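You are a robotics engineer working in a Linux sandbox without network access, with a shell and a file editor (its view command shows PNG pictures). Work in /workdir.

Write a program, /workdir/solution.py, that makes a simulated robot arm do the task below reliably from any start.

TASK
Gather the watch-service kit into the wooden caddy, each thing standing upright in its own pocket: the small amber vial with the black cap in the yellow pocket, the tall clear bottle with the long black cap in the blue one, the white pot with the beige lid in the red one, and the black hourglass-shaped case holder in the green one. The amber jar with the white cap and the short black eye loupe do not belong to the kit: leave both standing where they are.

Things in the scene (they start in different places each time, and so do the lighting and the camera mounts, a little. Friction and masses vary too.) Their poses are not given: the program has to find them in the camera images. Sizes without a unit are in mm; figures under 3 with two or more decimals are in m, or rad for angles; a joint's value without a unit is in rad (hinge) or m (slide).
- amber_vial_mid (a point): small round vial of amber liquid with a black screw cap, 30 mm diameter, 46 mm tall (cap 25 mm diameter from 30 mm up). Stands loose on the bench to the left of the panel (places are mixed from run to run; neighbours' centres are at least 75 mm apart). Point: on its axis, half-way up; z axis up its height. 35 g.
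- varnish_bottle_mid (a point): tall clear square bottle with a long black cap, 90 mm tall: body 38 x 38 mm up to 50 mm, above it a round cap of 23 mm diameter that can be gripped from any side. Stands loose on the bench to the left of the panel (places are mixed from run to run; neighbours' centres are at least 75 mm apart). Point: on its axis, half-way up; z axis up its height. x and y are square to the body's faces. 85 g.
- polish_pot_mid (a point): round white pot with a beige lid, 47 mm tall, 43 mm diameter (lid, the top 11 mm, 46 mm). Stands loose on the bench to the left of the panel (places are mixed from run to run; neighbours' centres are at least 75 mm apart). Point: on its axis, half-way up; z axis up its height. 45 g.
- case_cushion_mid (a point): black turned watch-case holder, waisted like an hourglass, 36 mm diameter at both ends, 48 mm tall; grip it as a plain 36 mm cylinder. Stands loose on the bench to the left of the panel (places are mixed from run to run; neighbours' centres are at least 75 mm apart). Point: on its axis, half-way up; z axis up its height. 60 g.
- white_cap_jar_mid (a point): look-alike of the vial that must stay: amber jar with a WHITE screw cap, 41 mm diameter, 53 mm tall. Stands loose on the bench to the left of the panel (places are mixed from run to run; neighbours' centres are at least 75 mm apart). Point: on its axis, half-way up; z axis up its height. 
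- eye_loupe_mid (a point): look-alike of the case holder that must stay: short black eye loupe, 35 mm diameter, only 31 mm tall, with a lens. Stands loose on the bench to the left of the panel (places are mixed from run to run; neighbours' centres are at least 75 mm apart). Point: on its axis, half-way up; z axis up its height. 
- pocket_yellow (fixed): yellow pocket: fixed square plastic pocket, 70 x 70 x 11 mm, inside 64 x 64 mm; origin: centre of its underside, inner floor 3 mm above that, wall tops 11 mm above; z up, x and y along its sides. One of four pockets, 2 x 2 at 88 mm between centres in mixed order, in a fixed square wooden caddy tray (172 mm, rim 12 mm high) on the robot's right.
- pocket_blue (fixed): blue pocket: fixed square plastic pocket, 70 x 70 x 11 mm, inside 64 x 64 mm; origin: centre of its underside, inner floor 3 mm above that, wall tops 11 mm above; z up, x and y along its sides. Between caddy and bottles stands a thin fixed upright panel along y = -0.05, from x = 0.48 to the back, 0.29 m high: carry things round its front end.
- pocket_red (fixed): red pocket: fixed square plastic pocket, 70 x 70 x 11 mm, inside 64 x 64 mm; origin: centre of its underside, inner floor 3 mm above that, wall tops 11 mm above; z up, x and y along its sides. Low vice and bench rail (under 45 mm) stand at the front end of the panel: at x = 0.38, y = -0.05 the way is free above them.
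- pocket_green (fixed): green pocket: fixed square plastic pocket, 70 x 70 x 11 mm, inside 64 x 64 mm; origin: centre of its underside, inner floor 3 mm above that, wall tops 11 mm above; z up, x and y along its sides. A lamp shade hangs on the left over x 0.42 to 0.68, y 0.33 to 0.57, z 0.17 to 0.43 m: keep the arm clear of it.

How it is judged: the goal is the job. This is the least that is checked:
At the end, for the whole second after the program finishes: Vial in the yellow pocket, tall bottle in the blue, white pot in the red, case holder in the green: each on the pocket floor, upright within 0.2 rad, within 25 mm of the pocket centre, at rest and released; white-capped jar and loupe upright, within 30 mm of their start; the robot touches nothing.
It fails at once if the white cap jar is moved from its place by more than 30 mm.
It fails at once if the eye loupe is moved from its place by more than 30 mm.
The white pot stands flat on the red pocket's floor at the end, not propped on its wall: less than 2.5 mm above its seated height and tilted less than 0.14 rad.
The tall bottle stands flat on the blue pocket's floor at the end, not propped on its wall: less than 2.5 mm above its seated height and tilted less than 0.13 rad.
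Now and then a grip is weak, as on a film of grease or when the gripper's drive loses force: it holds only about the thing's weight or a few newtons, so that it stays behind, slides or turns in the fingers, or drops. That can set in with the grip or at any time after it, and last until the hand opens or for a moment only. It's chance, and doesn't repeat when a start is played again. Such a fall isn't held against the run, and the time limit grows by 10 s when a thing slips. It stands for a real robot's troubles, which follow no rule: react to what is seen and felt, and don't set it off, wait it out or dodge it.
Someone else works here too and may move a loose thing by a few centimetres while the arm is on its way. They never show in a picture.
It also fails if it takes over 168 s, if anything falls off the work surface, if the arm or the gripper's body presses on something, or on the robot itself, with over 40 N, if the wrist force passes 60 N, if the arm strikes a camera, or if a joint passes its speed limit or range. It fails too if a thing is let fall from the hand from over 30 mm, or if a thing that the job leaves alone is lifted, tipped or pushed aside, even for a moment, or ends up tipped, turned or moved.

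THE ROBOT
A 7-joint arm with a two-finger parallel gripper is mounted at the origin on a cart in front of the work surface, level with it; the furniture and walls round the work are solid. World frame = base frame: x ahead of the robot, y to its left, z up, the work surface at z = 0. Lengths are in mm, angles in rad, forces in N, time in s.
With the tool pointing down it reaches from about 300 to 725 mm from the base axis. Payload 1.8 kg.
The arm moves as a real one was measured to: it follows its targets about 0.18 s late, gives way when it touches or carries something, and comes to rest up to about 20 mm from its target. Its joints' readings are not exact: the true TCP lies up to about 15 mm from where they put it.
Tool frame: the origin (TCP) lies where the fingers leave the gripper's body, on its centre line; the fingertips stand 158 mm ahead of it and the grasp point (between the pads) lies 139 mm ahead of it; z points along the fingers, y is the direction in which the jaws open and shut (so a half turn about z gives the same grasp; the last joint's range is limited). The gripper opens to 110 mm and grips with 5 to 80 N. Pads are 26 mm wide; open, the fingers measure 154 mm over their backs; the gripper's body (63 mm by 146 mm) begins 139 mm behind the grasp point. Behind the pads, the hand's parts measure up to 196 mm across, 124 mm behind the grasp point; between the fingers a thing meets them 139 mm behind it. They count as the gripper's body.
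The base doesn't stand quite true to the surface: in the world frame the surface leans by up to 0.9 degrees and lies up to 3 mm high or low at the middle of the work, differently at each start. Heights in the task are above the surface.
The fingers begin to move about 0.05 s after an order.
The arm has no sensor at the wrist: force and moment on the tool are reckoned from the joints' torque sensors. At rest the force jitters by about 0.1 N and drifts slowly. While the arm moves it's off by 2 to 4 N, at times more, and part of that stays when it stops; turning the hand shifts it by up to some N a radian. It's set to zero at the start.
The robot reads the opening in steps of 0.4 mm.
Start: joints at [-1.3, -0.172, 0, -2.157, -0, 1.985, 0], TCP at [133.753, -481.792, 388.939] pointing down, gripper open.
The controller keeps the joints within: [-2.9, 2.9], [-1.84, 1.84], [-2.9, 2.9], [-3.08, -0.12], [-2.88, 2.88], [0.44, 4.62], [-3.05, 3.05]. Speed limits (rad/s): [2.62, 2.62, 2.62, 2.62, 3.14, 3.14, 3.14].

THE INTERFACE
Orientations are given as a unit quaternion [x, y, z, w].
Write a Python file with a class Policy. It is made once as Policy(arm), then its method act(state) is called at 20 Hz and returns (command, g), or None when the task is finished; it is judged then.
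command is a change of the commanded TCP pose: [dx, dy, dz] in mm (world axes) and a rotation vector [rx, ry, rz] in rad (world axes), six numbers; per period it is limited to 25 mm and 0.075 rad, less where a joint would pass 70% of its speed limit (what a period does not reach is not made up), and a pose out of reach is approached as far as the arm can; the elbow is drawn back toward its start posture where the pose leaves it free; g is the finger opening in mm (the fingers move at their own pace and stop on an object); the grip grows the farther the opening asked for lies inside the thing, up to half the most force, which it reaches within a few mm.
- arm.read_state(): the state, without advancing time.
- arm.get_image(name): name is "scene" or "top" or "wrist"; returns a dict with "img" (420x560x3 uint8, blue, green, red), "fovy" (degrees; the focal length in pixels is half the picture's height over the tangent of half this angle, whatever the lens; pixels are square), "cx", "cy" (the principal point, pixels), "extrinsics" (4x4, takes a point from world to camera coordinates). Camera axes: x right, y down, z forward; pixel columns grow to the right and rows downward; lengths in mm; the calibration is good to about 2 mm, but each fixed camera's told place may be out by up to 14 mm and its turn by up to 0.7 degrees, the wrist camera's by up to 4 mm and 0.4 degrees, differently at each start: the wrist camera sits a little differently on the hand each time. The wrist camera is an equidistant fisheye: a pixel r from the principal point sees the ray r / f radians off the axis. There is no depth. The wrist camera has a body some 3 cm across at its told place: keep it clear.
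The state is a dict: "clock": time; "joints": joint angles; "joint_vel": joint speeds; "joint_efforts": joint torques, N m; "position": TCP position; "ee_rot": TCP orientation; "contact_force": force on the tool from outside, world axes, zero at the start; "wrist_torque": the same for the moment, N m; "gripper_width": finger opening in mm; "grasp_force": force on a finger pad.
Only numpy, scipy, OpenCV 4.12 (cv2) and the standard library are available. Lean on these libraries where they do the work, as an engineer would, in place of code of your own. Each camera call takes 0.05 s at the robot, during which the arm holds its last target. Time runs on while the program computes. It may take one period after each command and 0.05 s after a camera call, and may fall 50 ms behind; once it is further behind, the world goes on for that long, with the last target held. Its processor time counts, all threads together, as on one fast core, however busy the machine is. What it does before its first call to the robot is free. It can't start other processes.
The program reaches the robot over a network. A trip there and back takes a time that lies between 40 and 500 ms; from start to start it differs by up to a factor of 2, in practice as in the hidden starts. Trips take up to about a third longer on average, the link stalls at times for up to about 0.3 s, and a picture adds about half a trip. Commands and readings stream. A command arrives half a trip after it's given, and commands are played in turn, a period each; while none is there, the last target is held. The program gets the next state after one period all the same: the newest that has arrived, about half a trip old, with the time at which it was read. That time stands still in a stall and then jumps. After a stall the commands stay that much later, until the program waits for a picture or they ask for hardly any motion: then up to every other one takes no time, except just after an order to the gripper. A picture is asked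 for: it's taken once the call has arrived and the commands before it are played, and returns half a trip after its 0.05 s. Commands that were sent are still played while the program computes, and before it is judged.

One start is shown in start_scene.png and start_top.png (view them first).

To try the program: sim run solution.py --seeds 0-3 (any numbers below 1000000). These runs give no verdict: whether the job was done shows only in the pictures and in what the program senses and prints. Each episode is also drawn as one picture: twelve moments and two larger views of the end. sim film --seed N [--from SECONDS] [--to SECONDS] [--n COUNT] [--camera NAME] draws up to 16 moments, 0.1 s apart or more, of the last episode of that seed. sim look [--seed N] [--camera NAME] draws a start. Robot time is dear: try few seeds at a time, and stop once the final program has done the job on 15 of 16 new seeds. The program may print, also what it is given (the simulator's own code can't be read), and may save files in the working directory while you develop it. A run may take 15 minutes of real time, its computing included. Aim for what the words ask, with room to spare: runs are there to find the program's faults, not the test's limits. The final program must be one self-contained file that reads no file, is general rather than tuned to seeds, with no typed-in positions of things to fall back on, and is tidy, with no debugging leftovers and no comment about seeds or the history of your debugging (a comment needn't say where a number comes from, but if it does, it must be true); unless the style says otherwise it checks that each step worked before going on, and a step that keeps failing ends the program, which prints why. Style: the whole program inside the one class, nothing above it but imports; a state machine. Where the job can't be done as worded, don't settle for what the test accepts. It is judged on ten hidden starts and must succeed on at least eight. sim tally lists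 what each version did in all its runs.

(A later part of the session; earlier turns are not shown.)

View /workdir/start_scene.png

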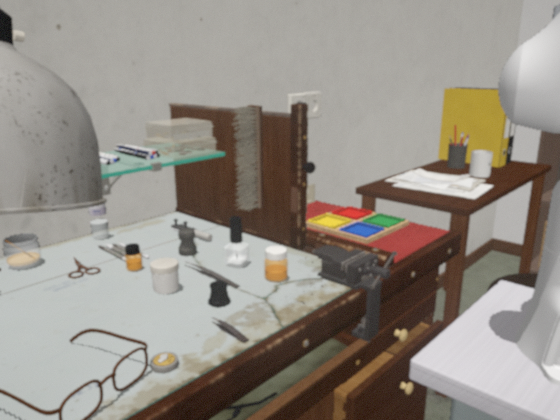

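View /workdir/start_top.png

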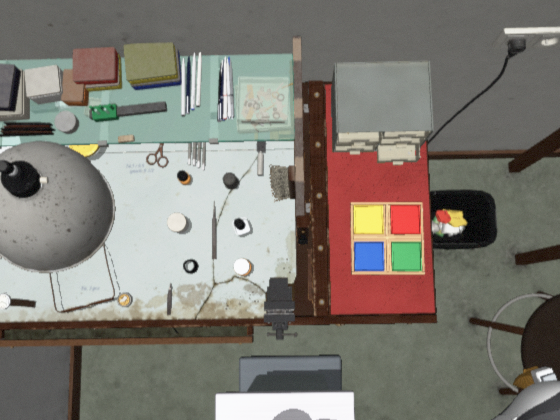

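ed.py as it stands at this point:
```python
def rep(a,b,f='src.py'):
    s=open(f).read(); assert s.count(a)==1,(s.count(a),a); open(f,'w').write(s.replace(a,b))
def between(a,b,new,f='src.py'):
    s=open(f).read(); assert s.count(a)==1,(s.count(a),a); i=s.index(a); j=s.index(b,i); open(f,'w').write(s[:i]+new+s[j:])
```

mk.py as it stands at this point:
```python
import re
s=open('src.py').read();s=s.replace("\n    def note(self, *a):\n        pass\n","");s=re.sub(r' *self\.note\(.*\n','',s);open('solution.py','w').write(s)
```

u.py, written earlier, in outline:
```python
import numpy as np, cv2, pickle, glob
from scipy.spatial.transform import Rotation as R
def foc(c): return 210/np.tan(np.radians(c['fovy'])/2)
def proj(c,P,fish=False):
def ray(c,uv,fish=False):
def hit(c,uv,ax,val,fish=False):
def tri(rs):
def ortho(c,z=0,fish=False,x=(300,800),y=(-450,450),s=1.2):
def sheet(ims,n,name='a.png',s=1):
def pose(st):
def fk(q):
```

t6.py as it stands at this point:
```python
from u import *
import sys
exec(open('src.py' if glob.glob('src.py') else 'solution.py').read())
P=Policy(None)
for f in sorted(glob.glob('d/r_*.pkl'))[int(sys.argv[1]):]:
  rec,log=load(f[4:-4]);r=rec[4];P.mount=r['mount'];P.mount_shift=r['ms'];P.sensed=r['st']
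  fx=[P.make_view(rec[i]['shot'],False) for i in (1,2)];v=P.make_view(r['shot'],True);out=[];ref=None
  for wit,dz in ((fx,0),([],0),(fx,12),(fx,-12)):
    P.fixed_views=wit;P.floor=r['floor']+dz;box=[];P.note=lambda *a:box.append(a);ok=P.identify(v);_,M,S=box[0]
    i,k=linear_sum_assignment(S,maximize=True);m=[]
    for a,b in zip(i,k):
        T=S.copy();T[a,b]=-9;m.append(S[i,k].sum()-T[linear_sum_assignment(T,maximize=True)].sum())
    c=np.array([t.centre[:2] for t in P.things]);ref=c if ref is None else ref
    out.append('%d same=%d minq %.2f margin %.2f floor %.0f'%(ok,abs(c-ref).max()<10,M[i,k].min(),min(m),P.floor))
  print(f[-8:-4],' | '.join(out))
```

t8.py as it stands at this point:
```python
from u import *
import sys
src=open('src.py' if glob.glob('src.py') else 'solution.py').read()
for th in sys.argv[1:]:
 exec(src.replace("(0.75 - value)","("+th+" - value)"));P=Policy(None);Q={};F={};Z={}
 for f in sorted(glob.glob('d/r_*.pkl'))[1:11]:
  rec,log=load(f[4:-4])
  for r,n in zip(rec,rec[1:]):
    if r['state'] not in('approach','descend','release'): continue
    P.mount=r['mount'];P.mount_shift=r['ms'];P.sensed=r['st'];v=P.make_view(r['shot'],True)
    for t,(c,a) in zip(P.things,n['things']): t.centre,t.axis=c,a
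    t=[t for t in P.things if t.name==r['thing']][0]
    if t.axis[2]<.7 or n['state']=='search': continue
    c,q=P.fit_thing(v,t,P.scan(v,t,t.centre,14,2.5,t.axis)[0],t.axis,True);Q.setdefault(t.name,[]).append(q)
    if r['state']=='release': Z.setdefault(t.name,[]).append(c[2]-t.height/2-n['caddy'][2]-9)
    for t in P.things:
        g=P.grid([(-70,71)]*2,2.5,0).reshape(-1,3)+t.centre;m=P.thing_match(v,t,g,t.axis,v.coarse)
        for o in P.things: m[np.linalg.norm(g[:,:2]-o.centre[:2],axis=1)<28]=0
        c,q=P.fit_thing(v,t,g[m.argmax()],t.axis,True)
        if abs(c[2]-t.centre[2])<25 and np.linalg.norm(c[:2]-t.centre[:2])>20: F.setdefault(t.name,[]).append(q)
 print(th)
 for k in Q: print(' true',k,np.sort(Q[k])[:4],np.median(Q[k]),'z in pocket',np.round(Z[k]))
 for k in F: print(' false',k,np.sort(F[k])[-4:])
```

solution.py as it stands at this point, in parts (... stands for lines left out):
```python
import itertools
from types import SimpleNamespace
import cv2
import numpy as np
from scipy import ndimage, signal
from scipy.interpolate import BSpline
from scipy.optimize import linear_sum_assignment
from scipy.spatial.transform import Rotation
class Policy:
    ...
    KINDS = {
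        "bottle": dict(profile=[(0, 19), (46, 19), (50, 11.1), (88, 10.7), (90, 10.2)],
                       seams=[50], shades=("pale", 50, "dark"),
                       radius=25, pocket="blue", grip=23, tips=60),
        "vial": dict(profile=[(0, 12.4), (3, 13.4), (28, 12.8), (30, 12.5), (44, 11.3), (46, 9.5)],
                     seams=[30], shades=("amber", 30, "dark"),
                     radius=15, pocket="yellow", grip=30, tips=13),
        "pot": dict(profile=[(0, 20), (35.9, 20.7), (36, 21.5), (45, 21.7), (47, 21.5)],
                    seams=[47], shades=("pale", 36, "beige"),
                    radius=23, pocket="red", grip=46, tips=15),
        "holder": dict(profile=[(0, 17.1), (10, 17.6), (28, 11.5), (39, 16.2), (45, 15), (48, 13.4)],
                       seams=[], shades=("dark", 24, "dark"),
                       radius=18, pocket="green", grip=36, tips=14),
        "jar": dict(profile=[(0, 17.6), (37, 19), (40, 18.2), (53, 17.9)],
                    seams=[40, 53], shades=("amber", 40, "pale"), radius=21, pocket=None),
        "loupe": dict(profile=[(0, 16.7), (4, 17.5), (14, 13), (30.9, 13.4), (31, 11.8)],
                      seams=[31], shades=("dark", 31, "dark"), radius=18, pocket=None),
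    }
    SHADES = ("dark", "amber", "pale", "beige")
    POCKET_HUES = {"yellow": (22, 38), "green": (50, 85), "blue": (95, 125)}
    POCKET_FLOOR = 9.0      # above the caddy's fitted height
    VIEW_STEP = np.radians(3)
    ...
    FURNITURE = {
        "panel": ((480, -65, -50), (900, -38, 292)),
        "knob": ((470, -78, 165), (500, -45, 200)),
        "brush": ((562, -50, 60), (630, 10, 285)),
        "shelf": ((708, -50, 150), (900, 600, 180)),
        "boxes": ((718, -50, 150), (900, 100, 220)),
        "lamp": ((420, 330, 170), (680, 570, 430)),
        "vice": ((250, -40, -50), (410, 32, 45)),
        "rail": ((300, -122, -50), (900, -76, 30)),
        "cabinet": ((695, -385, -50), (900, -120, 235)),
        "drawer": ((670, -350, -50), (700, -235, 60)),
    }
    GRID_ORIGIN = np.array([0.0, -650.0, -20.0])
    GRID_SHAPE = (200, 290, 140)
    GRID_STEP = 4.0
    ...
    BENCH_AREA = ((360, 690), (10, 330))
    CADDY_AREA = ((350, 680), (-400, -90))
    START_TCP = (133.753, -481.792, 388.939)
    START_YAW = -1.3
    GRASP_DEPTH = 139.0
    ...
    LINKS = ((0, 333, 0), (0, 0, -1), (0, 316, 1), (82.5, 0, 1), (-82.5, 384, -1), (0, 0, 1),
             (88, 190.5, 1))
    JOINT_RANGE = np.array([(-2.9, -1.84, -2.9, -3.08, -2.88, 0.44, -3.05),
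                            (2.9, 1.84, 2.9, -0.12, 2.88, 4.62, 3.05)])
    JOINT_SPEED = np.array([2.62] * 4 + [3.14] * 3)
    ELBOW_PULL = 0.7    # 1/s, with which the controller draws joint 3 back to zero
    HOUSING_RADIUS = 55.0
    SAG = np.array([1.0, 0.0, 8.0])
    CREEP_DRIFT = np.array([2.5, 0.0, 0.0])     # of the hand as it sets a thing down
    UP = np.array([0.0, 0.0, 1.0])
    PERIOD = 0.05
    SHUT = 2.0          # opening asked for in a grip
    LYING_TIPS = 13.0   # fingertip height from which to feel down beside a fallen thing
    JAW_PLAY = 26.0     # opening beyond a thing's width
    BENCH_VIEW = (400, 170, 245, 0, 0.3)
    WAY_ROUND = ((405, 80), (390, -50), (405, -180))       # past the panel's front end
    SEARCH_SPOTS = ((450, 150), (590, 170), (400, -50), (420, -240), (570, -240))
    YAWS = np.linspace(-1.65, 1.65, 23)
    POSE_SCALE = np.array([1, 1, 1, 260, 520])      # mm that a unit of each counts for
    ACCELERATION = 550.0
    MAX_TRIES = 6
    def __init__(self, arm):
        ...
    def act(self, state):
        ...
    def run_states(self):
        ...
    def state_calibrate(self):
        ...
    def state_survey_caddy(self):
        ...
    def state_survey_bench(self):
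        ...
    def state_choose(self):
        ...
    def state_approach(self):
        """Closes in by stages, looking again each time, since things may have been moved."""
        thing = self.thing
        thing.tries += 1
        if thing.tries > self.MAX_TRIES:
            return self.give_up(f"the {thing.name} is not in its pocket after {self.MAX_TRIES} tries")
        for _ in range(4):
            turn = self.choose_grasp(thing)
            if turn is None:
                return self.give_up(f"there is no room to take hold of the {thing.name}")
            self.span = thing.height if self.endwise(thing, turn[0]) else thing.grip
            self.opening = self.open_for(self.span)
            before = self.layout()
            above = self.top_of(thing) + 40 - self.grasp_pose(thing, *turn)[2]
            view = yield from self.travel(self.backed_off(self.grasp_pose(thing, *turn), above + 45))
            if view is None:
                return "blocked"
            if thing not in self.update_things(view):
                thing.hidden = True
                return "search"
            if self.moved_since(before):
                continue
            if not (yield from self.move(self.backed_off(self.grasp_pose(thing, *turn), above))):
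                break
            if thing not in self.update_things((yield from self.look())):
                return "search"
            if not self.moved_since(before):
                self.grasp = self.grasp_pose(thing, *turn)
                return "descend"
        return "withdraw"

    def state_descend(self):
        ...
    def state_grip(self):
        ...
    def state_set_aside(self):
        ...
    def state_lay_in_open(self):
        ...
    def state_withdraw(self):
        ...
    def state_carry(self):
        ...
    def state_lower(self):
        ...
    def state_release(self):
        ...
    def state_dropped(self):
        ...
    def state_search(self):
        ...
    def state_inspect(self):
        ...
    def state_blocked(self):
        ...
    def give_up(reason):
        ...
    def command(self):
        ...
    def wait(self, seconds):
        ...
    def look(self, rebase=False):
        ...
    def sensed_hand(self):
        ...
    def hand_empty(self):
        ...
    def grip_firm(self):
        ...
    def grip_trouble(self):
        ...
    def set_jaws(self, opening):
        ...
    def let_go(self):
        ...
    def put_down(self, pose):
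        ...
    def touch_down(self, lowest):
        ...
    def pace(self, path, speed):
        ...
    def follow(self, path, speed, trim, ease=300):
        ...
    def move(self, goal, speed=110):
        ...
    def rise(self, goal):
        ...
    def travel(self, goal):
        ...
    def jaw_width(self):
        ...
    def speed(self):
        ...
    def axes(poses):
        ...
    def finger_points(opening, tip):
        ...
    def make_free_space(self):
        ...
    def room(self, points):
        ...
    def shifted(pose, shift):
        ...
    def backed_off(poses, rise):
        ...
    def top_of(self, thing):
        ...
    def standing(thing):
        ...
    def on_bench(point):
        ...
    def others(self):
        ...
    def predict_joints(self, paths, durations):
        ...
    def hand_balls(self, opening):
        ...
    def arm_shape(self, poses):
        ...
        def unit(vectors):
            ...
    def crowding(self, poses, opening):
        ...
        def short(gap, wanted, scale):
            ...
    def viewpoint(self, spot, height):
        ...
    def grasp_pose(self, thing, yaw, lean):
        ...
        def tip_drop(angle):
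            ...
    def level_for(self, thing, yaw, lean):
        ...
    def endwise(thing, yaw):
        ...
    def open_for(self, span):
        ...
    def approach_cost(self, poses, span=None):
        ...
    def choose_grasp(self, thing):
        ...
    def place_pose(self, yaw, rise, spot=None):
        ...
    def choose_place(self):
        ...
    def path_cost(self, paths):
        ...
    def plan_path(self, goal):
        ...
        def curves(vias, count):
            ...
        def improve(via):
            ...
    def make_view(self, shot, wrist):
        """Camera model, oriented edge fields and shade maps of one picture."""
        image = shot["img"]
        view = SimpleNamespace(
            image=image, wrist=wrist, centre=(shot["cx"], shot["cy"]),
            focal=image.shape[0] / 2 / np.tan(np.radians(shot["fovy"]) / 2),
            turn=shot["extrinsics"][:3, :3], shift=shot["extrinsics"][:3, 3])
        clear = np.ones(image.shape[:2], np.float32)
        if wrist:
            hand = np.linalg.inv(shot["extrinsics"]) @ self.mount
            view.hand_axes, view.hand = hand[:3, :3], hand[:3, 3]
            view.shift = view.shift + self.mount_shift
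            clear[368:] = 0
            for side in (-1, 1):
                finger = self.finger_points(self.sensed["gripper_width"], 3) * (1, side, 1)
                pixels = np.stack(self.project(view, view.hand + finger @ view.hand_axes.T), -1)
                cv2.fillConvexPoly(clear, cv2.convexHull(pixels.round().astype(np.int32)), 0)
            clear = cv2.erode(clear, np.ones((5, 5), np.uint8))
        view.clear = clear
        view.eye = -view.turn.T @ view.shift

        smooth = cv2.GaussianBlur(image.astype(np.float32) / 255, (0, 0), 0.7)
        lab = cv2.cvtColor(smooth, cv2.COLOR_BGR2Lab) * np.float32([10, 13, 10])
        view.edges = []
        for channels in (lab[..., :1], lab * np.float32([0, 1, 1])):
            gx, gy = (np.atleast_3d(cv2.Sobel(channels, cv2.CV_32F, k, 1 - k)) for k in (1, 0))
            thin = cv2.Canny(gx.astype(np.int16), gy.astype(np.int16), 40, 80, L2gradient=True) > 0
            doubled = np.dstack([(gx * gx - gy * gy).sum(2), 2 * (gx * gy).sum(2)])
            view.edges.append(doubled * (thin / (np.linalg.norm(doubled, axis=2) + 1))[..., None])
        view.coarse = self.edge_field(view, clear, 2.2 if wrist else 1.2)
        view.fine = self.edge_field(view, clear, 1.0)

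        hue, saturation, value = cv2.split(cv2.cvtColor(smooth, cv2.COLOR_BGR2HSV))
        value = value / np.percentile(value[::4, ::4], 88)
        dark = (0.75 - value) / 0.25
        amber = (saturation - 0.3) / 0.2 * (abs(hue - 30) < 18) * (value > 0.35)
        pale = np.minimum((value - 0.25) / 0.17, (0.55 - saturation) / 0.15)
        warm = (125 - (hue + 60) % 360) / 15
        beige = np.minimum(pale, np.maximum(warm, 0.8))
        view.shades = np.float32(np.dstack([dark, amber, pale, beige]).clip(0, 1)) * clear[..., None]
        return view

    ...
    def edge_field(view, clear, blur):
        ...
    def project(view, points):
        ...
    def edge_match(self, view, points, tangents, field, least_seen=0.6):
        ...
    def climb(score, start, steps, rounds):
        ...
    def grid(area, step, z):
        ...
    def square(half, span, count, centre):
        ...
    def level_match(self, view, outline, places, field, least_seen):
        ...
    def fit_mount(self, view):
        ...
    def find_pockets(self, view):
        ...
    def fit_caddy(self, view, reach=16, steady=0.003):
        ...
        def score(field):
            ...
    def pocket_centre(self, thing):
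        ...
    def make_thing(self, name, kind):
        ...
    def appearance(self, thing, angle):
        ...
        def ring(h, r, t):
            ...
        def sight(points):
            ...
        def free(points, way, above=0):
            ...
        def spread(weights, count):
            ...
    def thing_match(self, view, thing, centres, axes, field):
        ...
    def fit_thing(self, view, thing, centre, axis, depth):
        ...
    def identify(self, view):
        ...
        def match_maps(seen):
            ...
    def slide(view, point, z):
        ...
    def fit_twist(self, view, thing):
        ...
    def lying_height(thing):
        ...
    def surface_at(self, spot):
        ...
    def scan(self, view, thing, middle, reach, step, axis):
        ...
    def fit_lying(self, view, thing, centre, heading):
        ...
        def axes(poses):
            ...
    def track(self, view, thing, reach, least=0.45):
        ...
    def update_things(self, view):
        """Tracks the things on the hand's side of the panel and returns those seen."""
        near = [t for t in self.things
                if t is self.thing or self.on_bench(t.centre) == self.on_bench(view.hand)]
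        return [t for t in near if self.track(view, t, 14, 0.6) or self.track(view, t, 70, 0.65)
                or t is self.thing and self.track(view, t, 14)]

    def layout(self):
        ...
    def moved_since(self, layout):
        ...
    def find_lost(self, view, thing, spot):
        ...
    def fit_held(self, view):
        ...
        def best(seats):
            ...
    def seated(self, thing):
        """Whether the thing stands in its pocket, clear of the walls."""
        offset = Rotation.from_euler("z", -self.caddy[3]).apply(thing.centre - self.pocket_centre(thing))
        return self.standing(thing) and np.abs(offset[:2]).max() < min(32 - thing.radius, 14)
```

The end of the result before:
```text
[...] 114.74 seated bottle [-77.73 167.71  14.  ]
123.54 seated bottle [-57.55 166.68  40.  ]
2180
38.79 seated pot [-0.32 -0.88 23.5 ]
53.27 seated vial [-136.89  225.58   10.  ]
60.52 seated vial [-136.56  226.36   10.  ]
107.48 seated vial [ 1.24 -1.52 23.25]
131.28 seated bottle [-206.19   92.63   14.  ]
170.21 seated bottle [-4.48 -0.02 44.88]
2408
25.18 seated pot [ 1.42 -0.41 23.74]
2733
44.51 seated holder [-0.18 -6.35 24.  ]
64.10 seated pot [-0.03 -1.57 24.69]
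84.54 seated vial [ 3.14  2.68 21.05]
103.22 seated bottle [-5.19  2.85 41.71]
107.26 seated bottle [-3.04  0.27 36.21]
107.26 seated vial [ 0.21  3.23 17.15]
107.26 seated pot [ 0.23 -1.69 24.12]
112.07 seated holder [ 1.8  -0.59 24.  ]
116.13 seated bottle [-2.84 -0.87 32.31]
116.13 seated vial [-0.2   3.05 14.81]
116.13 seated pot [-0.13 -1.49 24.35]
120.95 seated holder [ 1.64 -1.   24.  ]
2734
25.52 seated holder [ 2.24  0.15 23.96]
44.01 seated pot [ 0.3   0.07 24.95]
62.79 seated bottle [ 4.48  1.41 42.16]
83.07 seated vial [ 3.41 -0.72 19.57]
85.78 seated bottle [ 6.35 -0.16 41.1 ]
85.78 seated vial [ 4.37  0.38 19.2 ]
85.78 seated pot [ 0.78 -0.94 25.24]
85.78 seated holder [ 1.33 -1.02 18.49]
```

```bash
cd /workdir && python3 - <<'E'
from ed import *
rep("""        return self.standing(thing) and np.abs(offset[:2]).max() < min(32 - thing.radius, 14)
""","""        extent = thing.radius
        if thing.square and thing.twist:
            askew = np.angle(thing.twist) / 4 - self.caddy[3]
            extent = min(extent, 21 * (abs(np.cos(askew)) + abs(np.sin(askew))))
        return self.standing(thing) and np.abs(offset[:2]).max() < min(32 - extent, 14)
""")
E
python3 mk.py; grep -n "note\|seed" solution.py; awk 'length>105' solution.py; cat ends.py; sim run solution.py --seeds 300-303 | grep -v drawn; python3 ends.py 300 303
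```

View /workdir/a.png

```text
from u import *
import sys,os
ims=[]
for s in range(int(sys.argv[1]),int(sys.argv[2])+1):
    im=cv2.imread(max(glob.glob('pics/film_*_%d.png'%s),key=os.path.getmtime));im=np.hstack([im[675:1000,130:480],im[740:1065,640:1100]]).copy();cv2.putText(im,str(s),(5,25),0,.8,(255,255,255),2);ims.append(im)
sheet(ims,2)
seed 300: ran (93.89 s, 7.17 s of it while the program computed)
  peaks (forces smoothed over 0.04 s; joint_speed as a share of its limit): {'wrist_N': 6.41, 'joint_speed': 0.46}; upsets: ['amber_vial was moved 15 mm at 5.5 s']
  printed:
    poor grip on the pot: letting go
    done: all four things stand in their pockets
seed 301: ran (87.69 s, 8.08 s of it while the program computed)
  peaks (forces smoothed over 0.04 s; joint_speed as a share of its limit): {'wrist_N': 6.29, 'joint_speed': 0.42}; upsets: ['amber_vial was moved 23 mm at 9.0 s']
  printed:
    done: all four things stand in their pockets
seed 302: ran (111.16 s, 9.67 s of it while the program computed)
  peaks (forces smoothed over 0.04 s; joint_speed as a share of its limit): {'wrist_N': 9.99, 'joint_speed': 0.42}; upsets: ['amber_vial was moved 35 mm at 9.5 s']
  printed:
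    done: all four things stand in their pockets
seed 303: ran (87.03 s, 7.42 s of it while the program computed)
  peaks (forces smoothed over 0.04 s; joint_speed as a share of its limit): {'wrist_N': 6.05, 'joint_speed': 0.41}
  printed:
    done: all four things stand in their pockets
4 run
```

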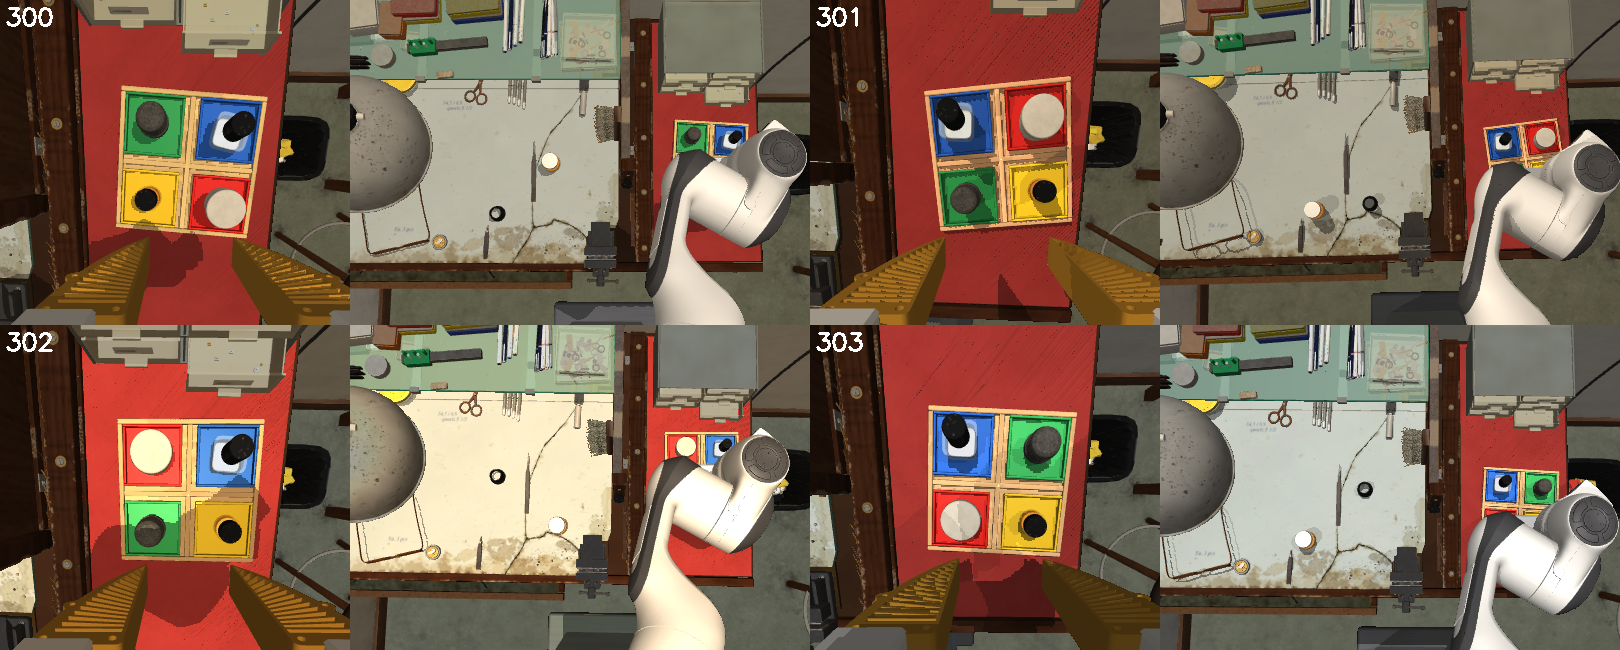

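```bash
cd /workdir && sim film --seed 302 --n 16 --camera wrist; cp $(ls -t pics/*.png | head -1) a.png
```

View /workdir/a.png

```text
picture: /workdir/pics/part_5_302.png
```

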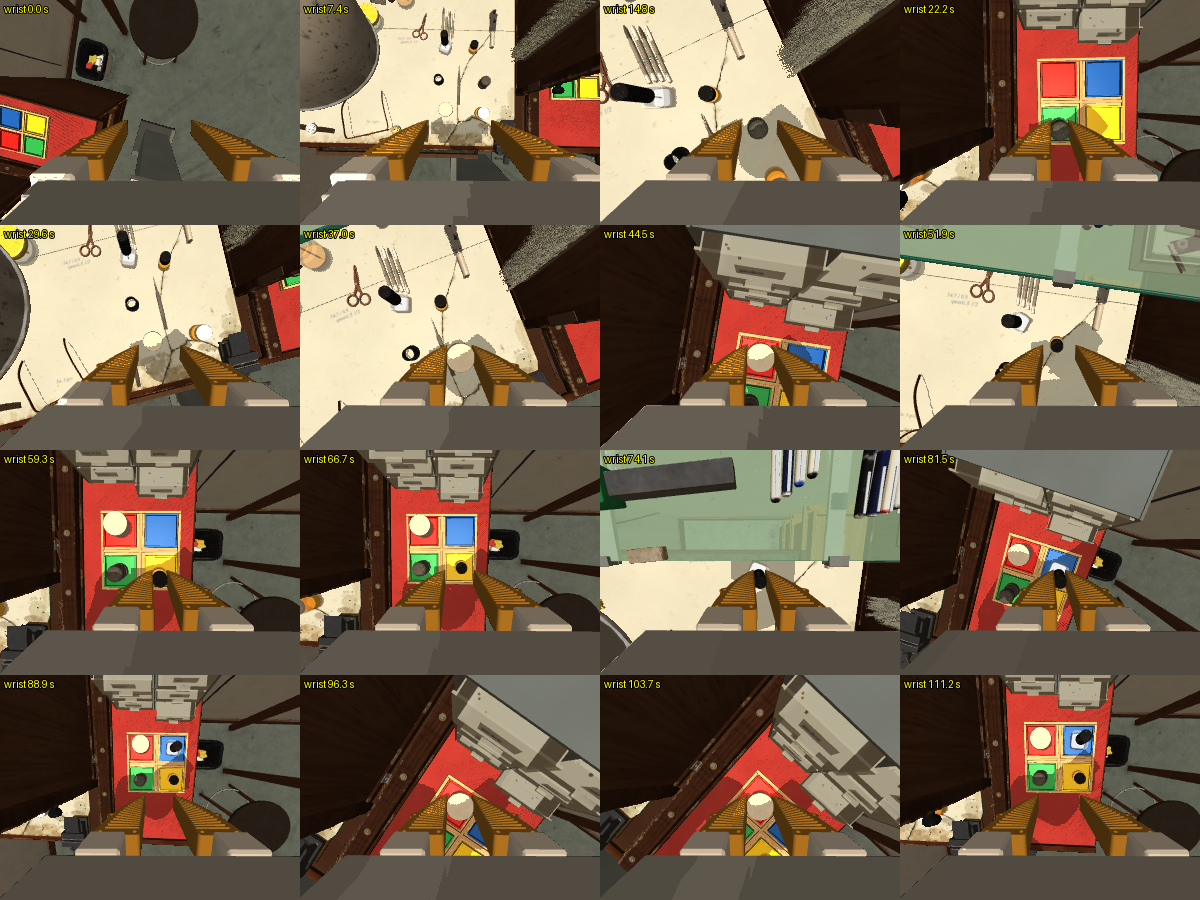

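```bash
cd /workdir && python3 - <<'E'
from u import *
im=cv2.imread('a.png');p=im[740:748,136:144];print(p.mean((0,1)),cv2.cvtColor(p.astype('f4')/255,cv2.COLOR_BGR2HSV).mean((0,1)))
from ed import *
rep("""        value = value / np.percentile""","""        burnt_out = value > 0.98
        value = value / np.percentile""")
rep("np.maximum(warm, 0.8))","np.maximum(warm, 0.8) + burnt_out)")
rep("or t is self.thing and self.track(view, t, 14)]","or (t is self.thing or t.placed) and self.track(view, t, 14)]")
rep("""                thing.hidden = True
                return "search"
""","""                thing.hidden = True
                return "search"
            if thing not in self.inspected and self.seated(thing):  # only missed from farther off
                self.inspected.append(thing)
                thing.placed = True
                return "choose"
""")
E
export OMP_NUM_THREADS=1; python3 t6.py 1 >o1 & python3 t8.py 0.92; wait; cut -c1-86 o1; python3 mk.py; awk 'length>105' solution.py
```

```text
[205.156 254.938 255.   ] [59.93   0.195  1.   ]
0.92
 true vial [0.673 0.753 0.769 0.775] 0.8564472 z in pocket [  6. -11.  -7.   1.  -7.  -8.   2.]
 true holder [0.83  0.866 0.898 0.922] 0.9473983 z in pocket [-3. -1.  0. -6. -3. -1.]
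 true pot [0.674 0.808 0.812 0.816] 0.8793336 z in pocket [6. 2. 8. 6. 3. 0.]
 true bottle [0.208 0.796 0.881 0.884] 0.90598696 z in pocket [ 23.  -2.  -3.  -2. -16.  -9.]
 false bottle [0.469 0.492 0.495 0.531]
 false pot [0.401 0.408 0.419 0.423]
 false vial [0.316 0.32  0.349 0.386]
 false jar [0.389 0.39  0.39  0.408]
 false loupe [0.365 0.378 0.407 0.523]
 false holder [0.457 0.483 0.593 0.593]
1361 1 same=1 minq 0.79 margin 2.34 floor 2 | 1 same=1 minq 0.79 margin 1.32 floor 2 |
1363 1 same=1 minq 0.79 margin 1.93 floor 1 | 1 same=1 minq 0.79 margin 1.01 floor 1 |
1365 1 same=1 minq 0.77 margin 2.19 floor -3 | 1 same=1 minq 0.77 margin 1.10 floor -3
1604 1 same=1 minq 0.81 margin 2.05 floor 1 | 1 same=1 minq 0.81 margin 1.07 floor 1 |
1606 1 same=1 minq 0.72 margin 1.93 floor 1 | 1 same=1 minq 0.72 margin 1.25 floor 1 |
1607 1 same=1 minq 0.74 margin 2.22 floor -2 | 1 same=1 minq 0.74 margin 1.12 floor -2
1610 1 same=1 minq 0.54 margin 1.18 floor -2 | 1 same=1 minq 0.54 margin 0.72 floor -2
1821 1 same=1 minq 0.78 margin 1.84 floor 1 | 1 same=1 minq 0.78 margin 0.99 floor 1 |
1822 1 same=1 minq 0.80 margin 2.22 floor 0 | 1 same=1 minq 0.80 margin 1.19 floor 0 |
1825 1 same=1 minq 0.68 margin 1.38 floor 1 | 1 same=1 minq 0.68 margin 0.68 floor 1 |
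1964 1 same=1 minq 0.78 margin 1.76 floor 1 | 1 same=1 minq 0.78 margin 0.95 floor 1 |
1965 1 same=1 minq 0.69 margin 1.43 floor -0 | 1 same=1 minq 0.69 margin 0.77 floor -0
1966 1 same=1 minq 0.79 margin 2.19 floor 0 | 1 same=1 minq 0.79 margin 1.13 floor 0 |
2179 1 same=1 minq 0.72 margin 1.89 floor 1 | 1 same=1 minq 0.72 margin 0.97 floor 1 |
2180 1 same=1 minq 0.81 margin 2.12 floor 1 | 1 same=1 minq 0.81 margin 0.97 floor 1 |
2408 1 same=1 minq 0.75 margin 1.72 floor -7 | 1 same=1 minq 0.75 margin 0.87 floor -7
2733 1 same=1 minq 0.68 margin 1.63 floor -2 | 1 same=1 minq 0.68 margin 0.65 floor -2
2734 1 same=1 minq 0.79 margin 2.14 floor -1 | 1 same=1 minq 0.79 margin 1.02 floor -1
```

```bash
cd /workdir && md5sum solution.py; sim run solution.py --seeds 304-307 | grep -v drawn; python3 ends.py 304 307
```

View /workdir/a.png

```text
4ac8248f48339ef02c731190ea6fe3e3  solution.py
seed 304: ran (90.07 s, 7.41 s of it while the program computed)
  peaks (forces smoothed over 0.04 s; joint_speed as a share of its limit): {'wrist_N': 6.57, 'joint_speed': 0.41}
  printed:
    done: all four things stand in their pockets
seed 305: ran (99.13 s, 7.72 s of it while the program computed)
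  peaks (forces smoothed over 0.04 s; joint_speed as a share of its limit): {'wrist_N': 4.59, 'joint_speed': 0.44}; upsets: ['amber_vial was moved 32 mm at 8.8 s']
  printed:
    the holder slips as it is lifted: setting it back
    done: all four things stand in their pockets
seed 306: ran (111.42 s, 8.9 s of it while the program computed)
  peaks (forces smoothed over 0.04 s; joint_speed as a share of its limit): {'wrist_N': 6.5, 'joint_speed': 0.48}; upsets: ['amber_vial was moved 31 mm at 5.7 s']
  printed:
    the bottle slips as it is lifted: setting it back
    the grip on the bottle is weak: setting it down
    done: all four things stand in their pockets
seed 307: ran (86.13 s, 6.83 s of it while the program computed)
  peaks (forces smoothed over 0.04 s; joint_speed as a share of its limit): {'wrist_N': 5.64, 'joint_speed': 0.44}
  printed:
    done: all four things stand in their pockets
4 run
```

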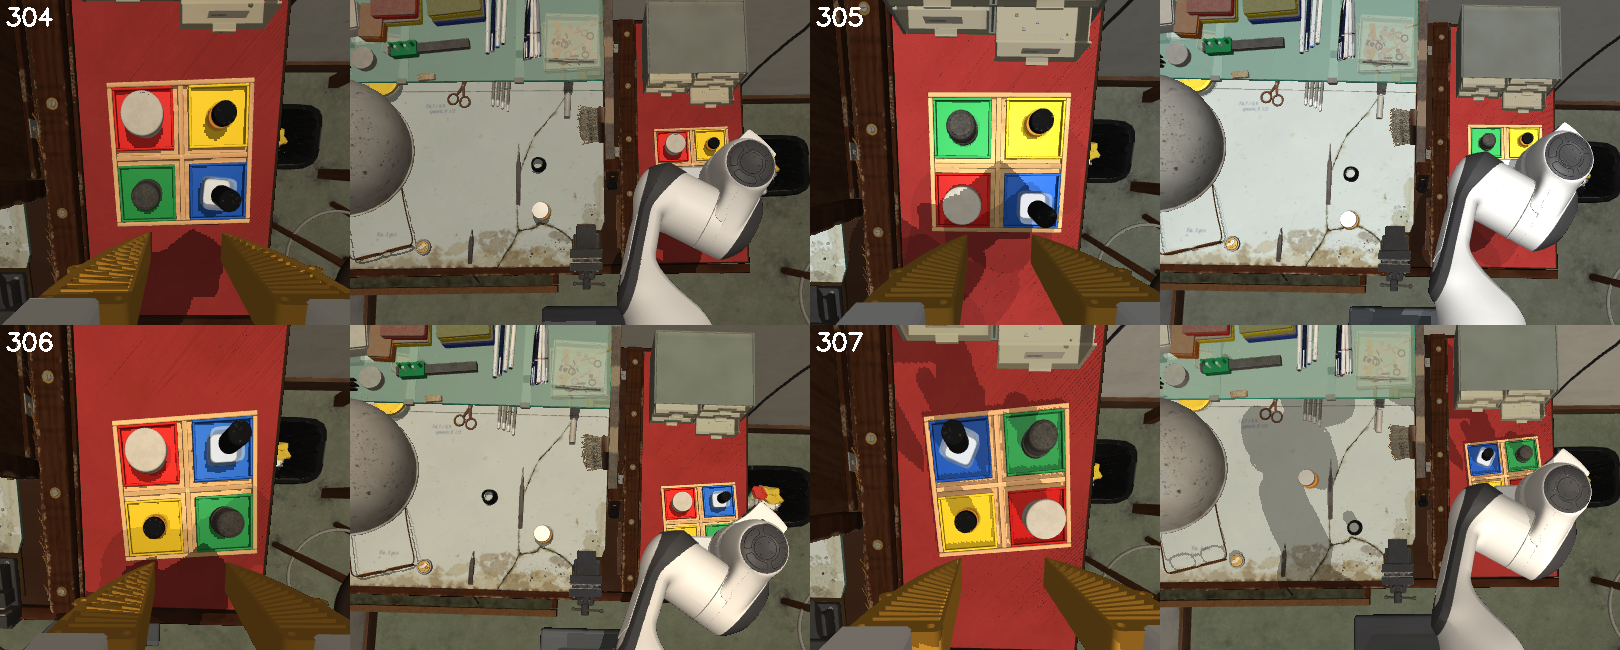

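```bash
cd /workdir && sim run solution.py --seeds 308-311 | grep -v drawn; python3 ends.py 308 311
```

View /workdir/a.png

```text
seed 308: ran (92.46 s, 7.55 s of it while the program computed)
  peaks (forces smoothed over 0.04 s; joint_speed as a share of its limit): {'wrist_N': 6.82, 'joint_speed': 0.46}; upsets: ['amber_vial was moved 21 mm at 5.4 s']
  printed:
    done: all four things stand in their pockets
seed 309: ran (99.53 s, 8.64 s of it while the program computed)
  peaks (forces smoothed over 0.04 s; joint_speed as a share of its limit): {'wrist_N': 5.82, 'joint_speed': 0.42}
  printed:
    the grip on the holder is weak: setting it down
    done: all four things stand in their pockets
seed 310: ran (84.57 s, 6.97 s of it while the program computed)
  peaks (forces smoothed over 0.04 s; joint_speed as a share of its limit): {'wrist_N': 6.74, 'joint_speed': 0.45}
  printed:
    done: all four things stand in their pockets
seed 311: ran (84.96 s, 7.08 s of it while the program computed)
  peaks (forces smoothed over 0.04 s; joint_speed as a share of its limit): {'wrist_N': 4.44, 'joint_speed': 0.44}
  printed:
    done: all four things stand in their pockets
4 run
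```

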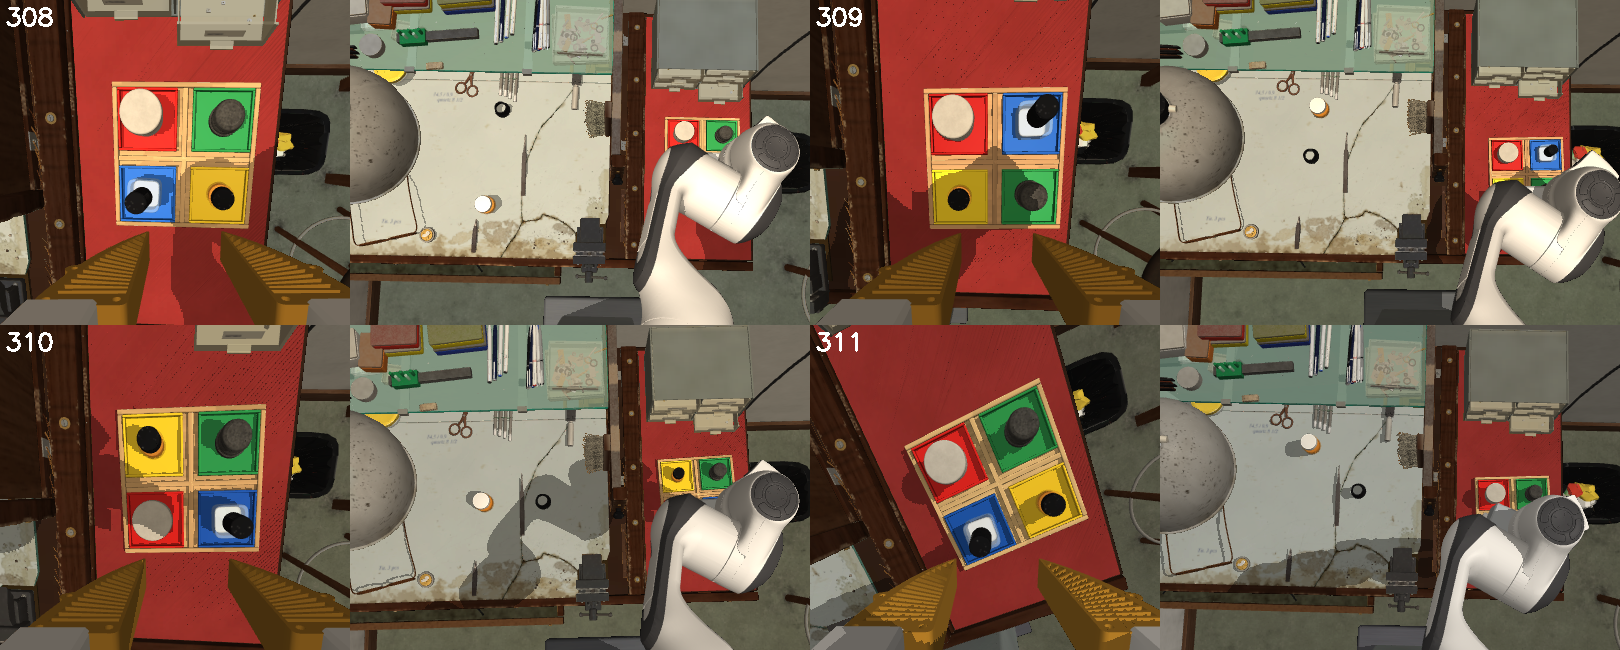

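```bash
cd /workdir && sim run solution.py --seeds 312-315 | grep -v drawn; python3 ends.py 312 315
```

View /workdir/a.png

```text
seed 312: ran (96.76 s, 9.49 s of it while the program computed)
  peaks (forces smoothed over 0.04 s; joint_speed as a share of its limit): {'wrist_N': 5.26, 'joint_speed': 0.4}; upsets: ['amber_vial was moved 31 mm at 5.5 s']
  printed:
    the grip on the holder is weak: setting it down
    the holder slipped out of the hand
    done: all four things stand in their pockets
seed 313: ran (87.18 s, 6.72 s of it while the program computed)
  peaks (forces smoothed over 0.04 s; joint_speed as a share of its limit): {'wrist_N': 7.75, 'joint_speed': 0.4}; upsets: ['amber_vial was moved 16 mm at 9.6 s']
  printed:
    done: all four things stand in their pockets
seed 314: ran (86.16 s, 6.83 s of it while the program computed)
  peaks (forces smoothed over 0.04 s; joint_speed as a share of its limit): {'wrist_N': 4.09, 'joint_speed': 0.47}; upsets: ['amber_vial was moved 18 mm at 5.9 s']
  printed:
    done: all four things stand in their pockets
seed 315: ran (84.98 s, 6.75 s of it while the program computed)
  peaks (forces smoothed over 0.04 s; joint_speed as a share of its limit): {'wrist_N': 6.45, 'joint_speed': 0.48}
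  printed:
    done: all four things stand in their pockets
4 run
```

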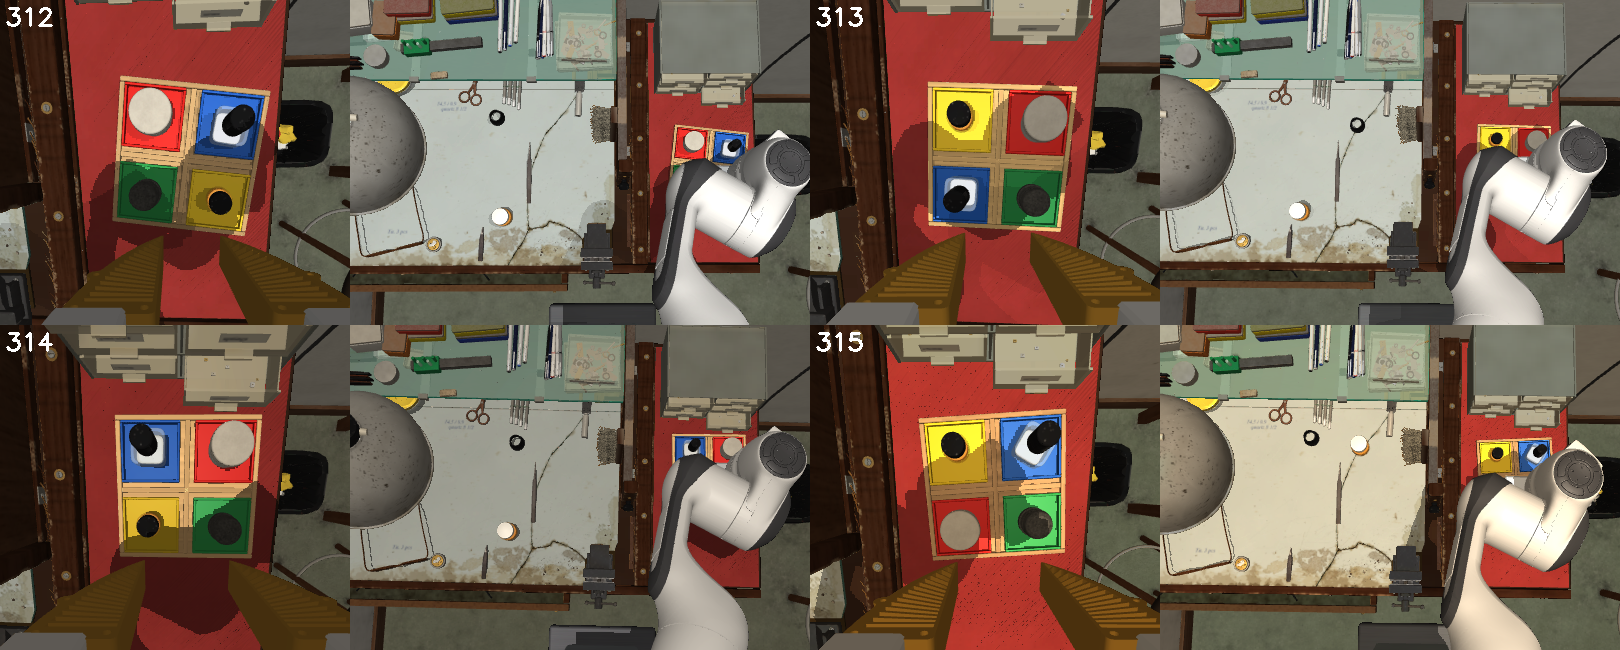

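```bash
cd /workdir && cp $(ls -t pics/film_*_312.png | head -1) b.png; sim run solution.py --seeds 316-319 | grep -v drawn; python3 ends.py 316 319
```

View /workdir/a.png

View /workdir/b.png

```text
seed 316: ran (99.65 s, 8.72 s of it while the program computed)
  peaks (forces smoothed over 0.04 s; joint_speed as a share of its limit): {'wrist_N': 7.31, 'joint_speed': 0.43}; upsets: ['amber_vial was moved 19 mm at 9.5 s']
  printed:
    the grip on the bottle is weak: setting it down
    done: all four things stand in their pockets
seed 317: ran (88.69 s, 6.99 s of it while the program computed)
  peaks (forces smoothed over 0.04 s; joint_speed as a share of its limit): {'wrist_N': 6.58, 'joint_speed': 0.4}; upsets: ['amber_vial was moved 32 mm at 9.5 s']
  printed:
    done: all four things stand in their pockets
seed 318: ran (83.72 s, 6.63 s of it while the program computed)
  peaks (forces smoothed over 0.04 s; joint_speed as a share of its limit): {'wrist_N': 8.17, 'joint_speed': 0.46}
  printed:
    done: all four things stand in their pockets
seed 319: ran (92.87 s, 7.58 s of it while the program computed)
  peaks (forces smoothed over 0.04 s; joint_speed as a share of its limit): {'wrist_N': 9.44, 'joint_speed': 0.41}; upsets: ['amber_vial was moved 15 mm at 9.3 s']
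  printed:
    poor grip on the pot: letting go
    done: all four things stand in their pockets
4 run
```

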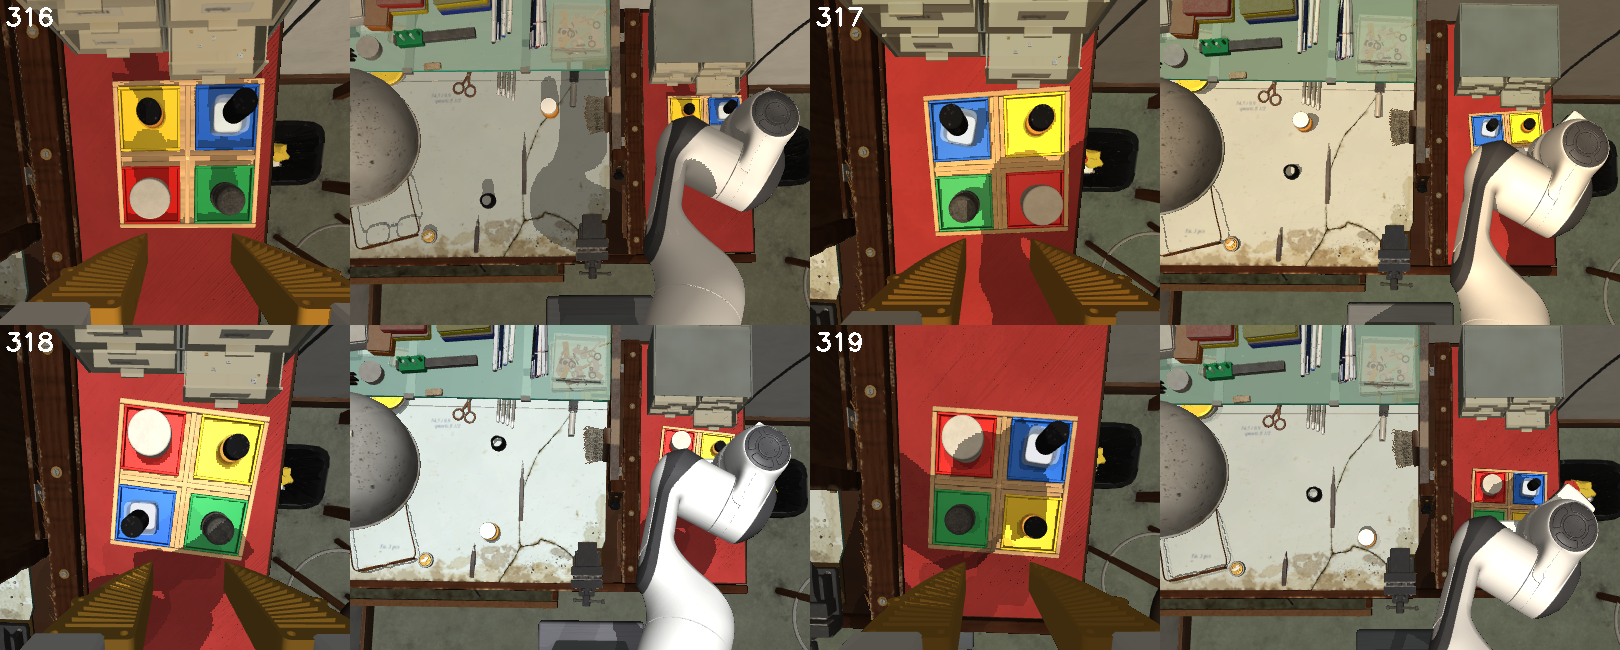

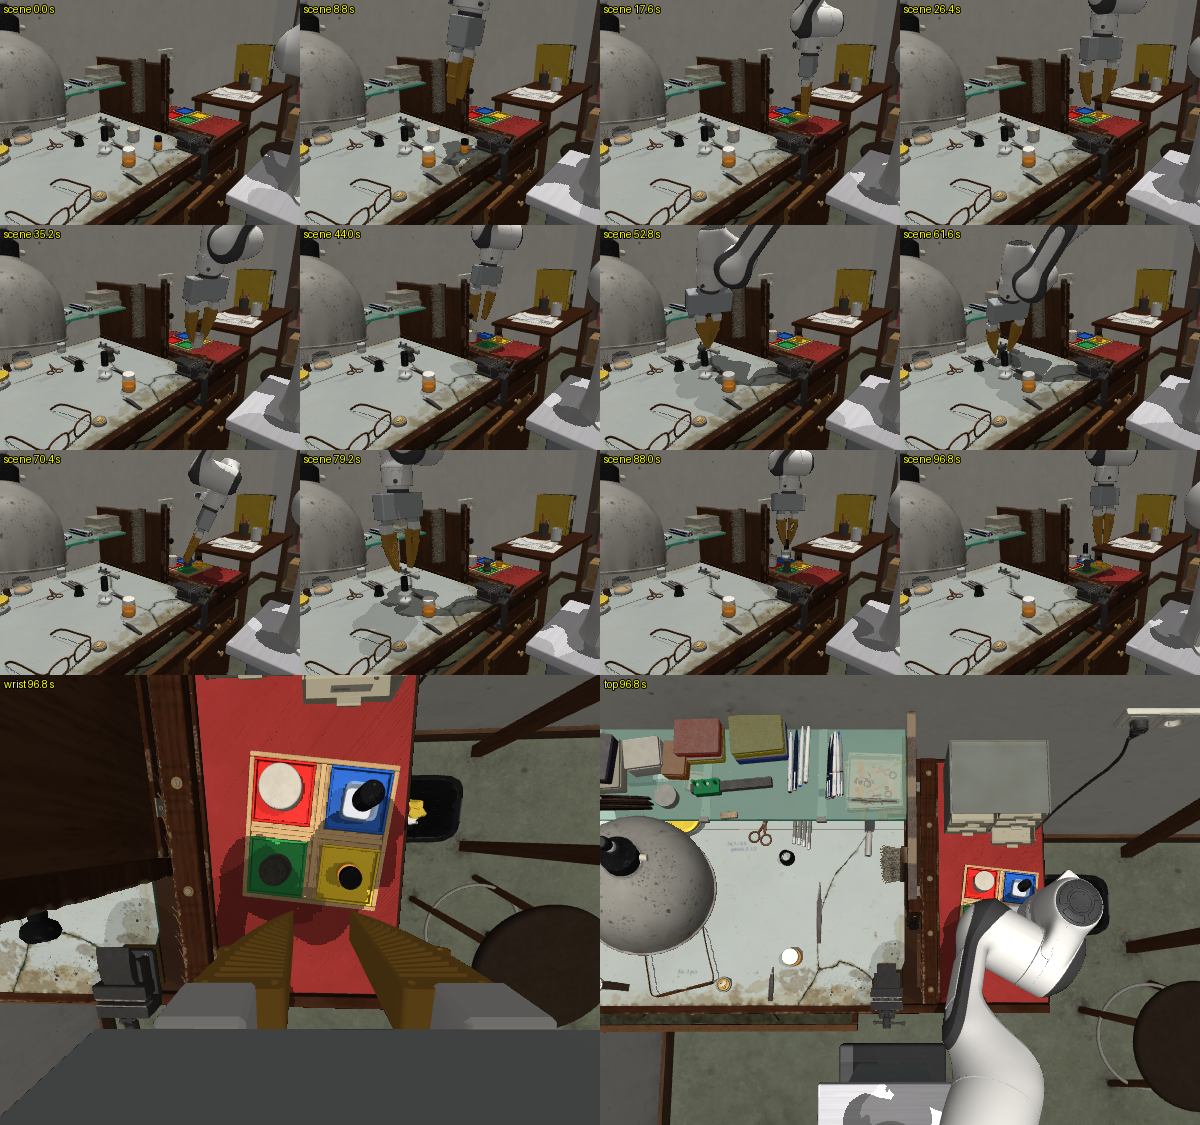

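```bash
cd /workdir && sim film --seed 312 --from 50 --to 54.5 --n 12 --camera wrist; cp $(ls -t pics/*.png | head -1) a.png; sim tally | tail -40; md5sum solution.py; wc -l solution.py; grep -n "note\|seed\|open(" solution.py; python3 -c "
import ast;print([type(n).__name__ for n in ast.parse(open('solution.py').read()).body])"; python3 -m pyflakes solution.py
```

View /workdir/a.png

```text
picture: /workdir/pics/part_6_312.png
versions 1-3: 3 runs
version 4, dev.py: 1 runs, on seeds 1; peak wrist force 25 N, highest fall 0 mm, largest shift of a thing to be left alone 0 mm
version 5, dev.py: 3 runs, on seeds 1-3; peak wrist force 33 N, highest fall 0 mm, largest shift of a thing to be left alone 0 mm
version 6, dev.py: 4 runs, on seeds 2-5; peak wrist force 8 N, highest fall 0 mm, largest shift of a thing to be left alone 0 mm
version 7, dev.py: 3 runs, on seeds 6-8; peak wrist force 7 N, highest fall 69 mm, largest shift of a thing to be left alone 0 mm
version 8, dev.py: 3 runs, on seeds 6-8; peak wrist force 9 N, highest fall 39 mm, largest shift of a thing to be left alone 0 mm
version 9, dev.py: 2 runs, on seeds 7,9; peak wrist force 9 N, highest fall 35 mm, largest shift of a thing to be left alone 0 mm
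version 10, solution.py: 4 runs, on seeds 100-103; peak wrist force 6 N, highest fall 0 mm, largest shift of a thing to be left alone 0 mm
version 11, dev.py: 1 runs, on seeds 101; peak wrist force 6 N, highest fall 0 mm, largest shift of a thing to be left alone 0 mm
version 12, solution.py: 5 runs, on seeds 101,200-203; peak wrist force 7 N, highest fall 0 mm, largest shift of a thing to be left alone 0 mm
version 13, dev.py: 2 runs, on seeds 201-202; peak wrist force 7 N, highest fall 0 mm, largest shift of a thing to be left alone 0 mm
version 14, solution.py: 4 runs, on seeds 300-303; peak wrist force 10 N, highest fall 0 mm, largest shift of a thing to be left alone 0 mm
version 15, solution.py as it stands: 16 runs, on seeds 304-319; peak wrist force 9 N, highest fall 0 mm, largest shift of a thing to be left alone 0 mm
4ac8248f48339ef02c731190ea6fe3e3  solution.py
1309 solution.py
265:    def state_lay_in_open(self):
['Import', 'ImportFrom', 'Import', 'Import', 'ImportFrom', 'ImportFrom', 'ImportFrom', 'ImportFrom', 'ClassDef']
```

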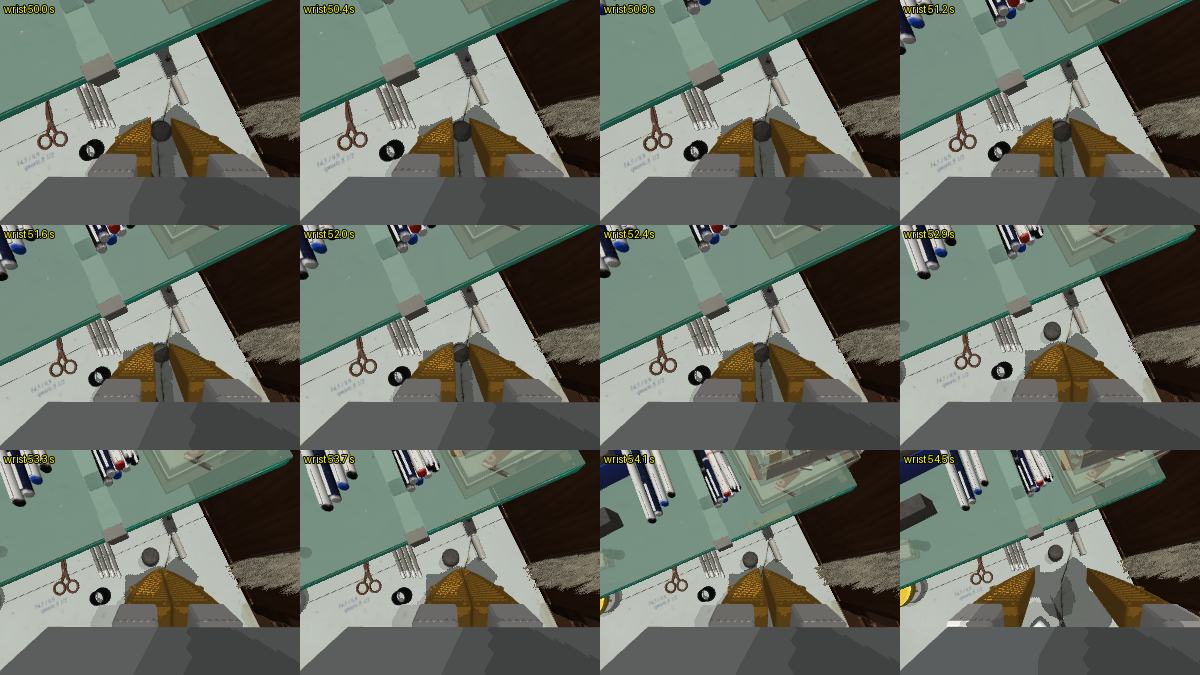

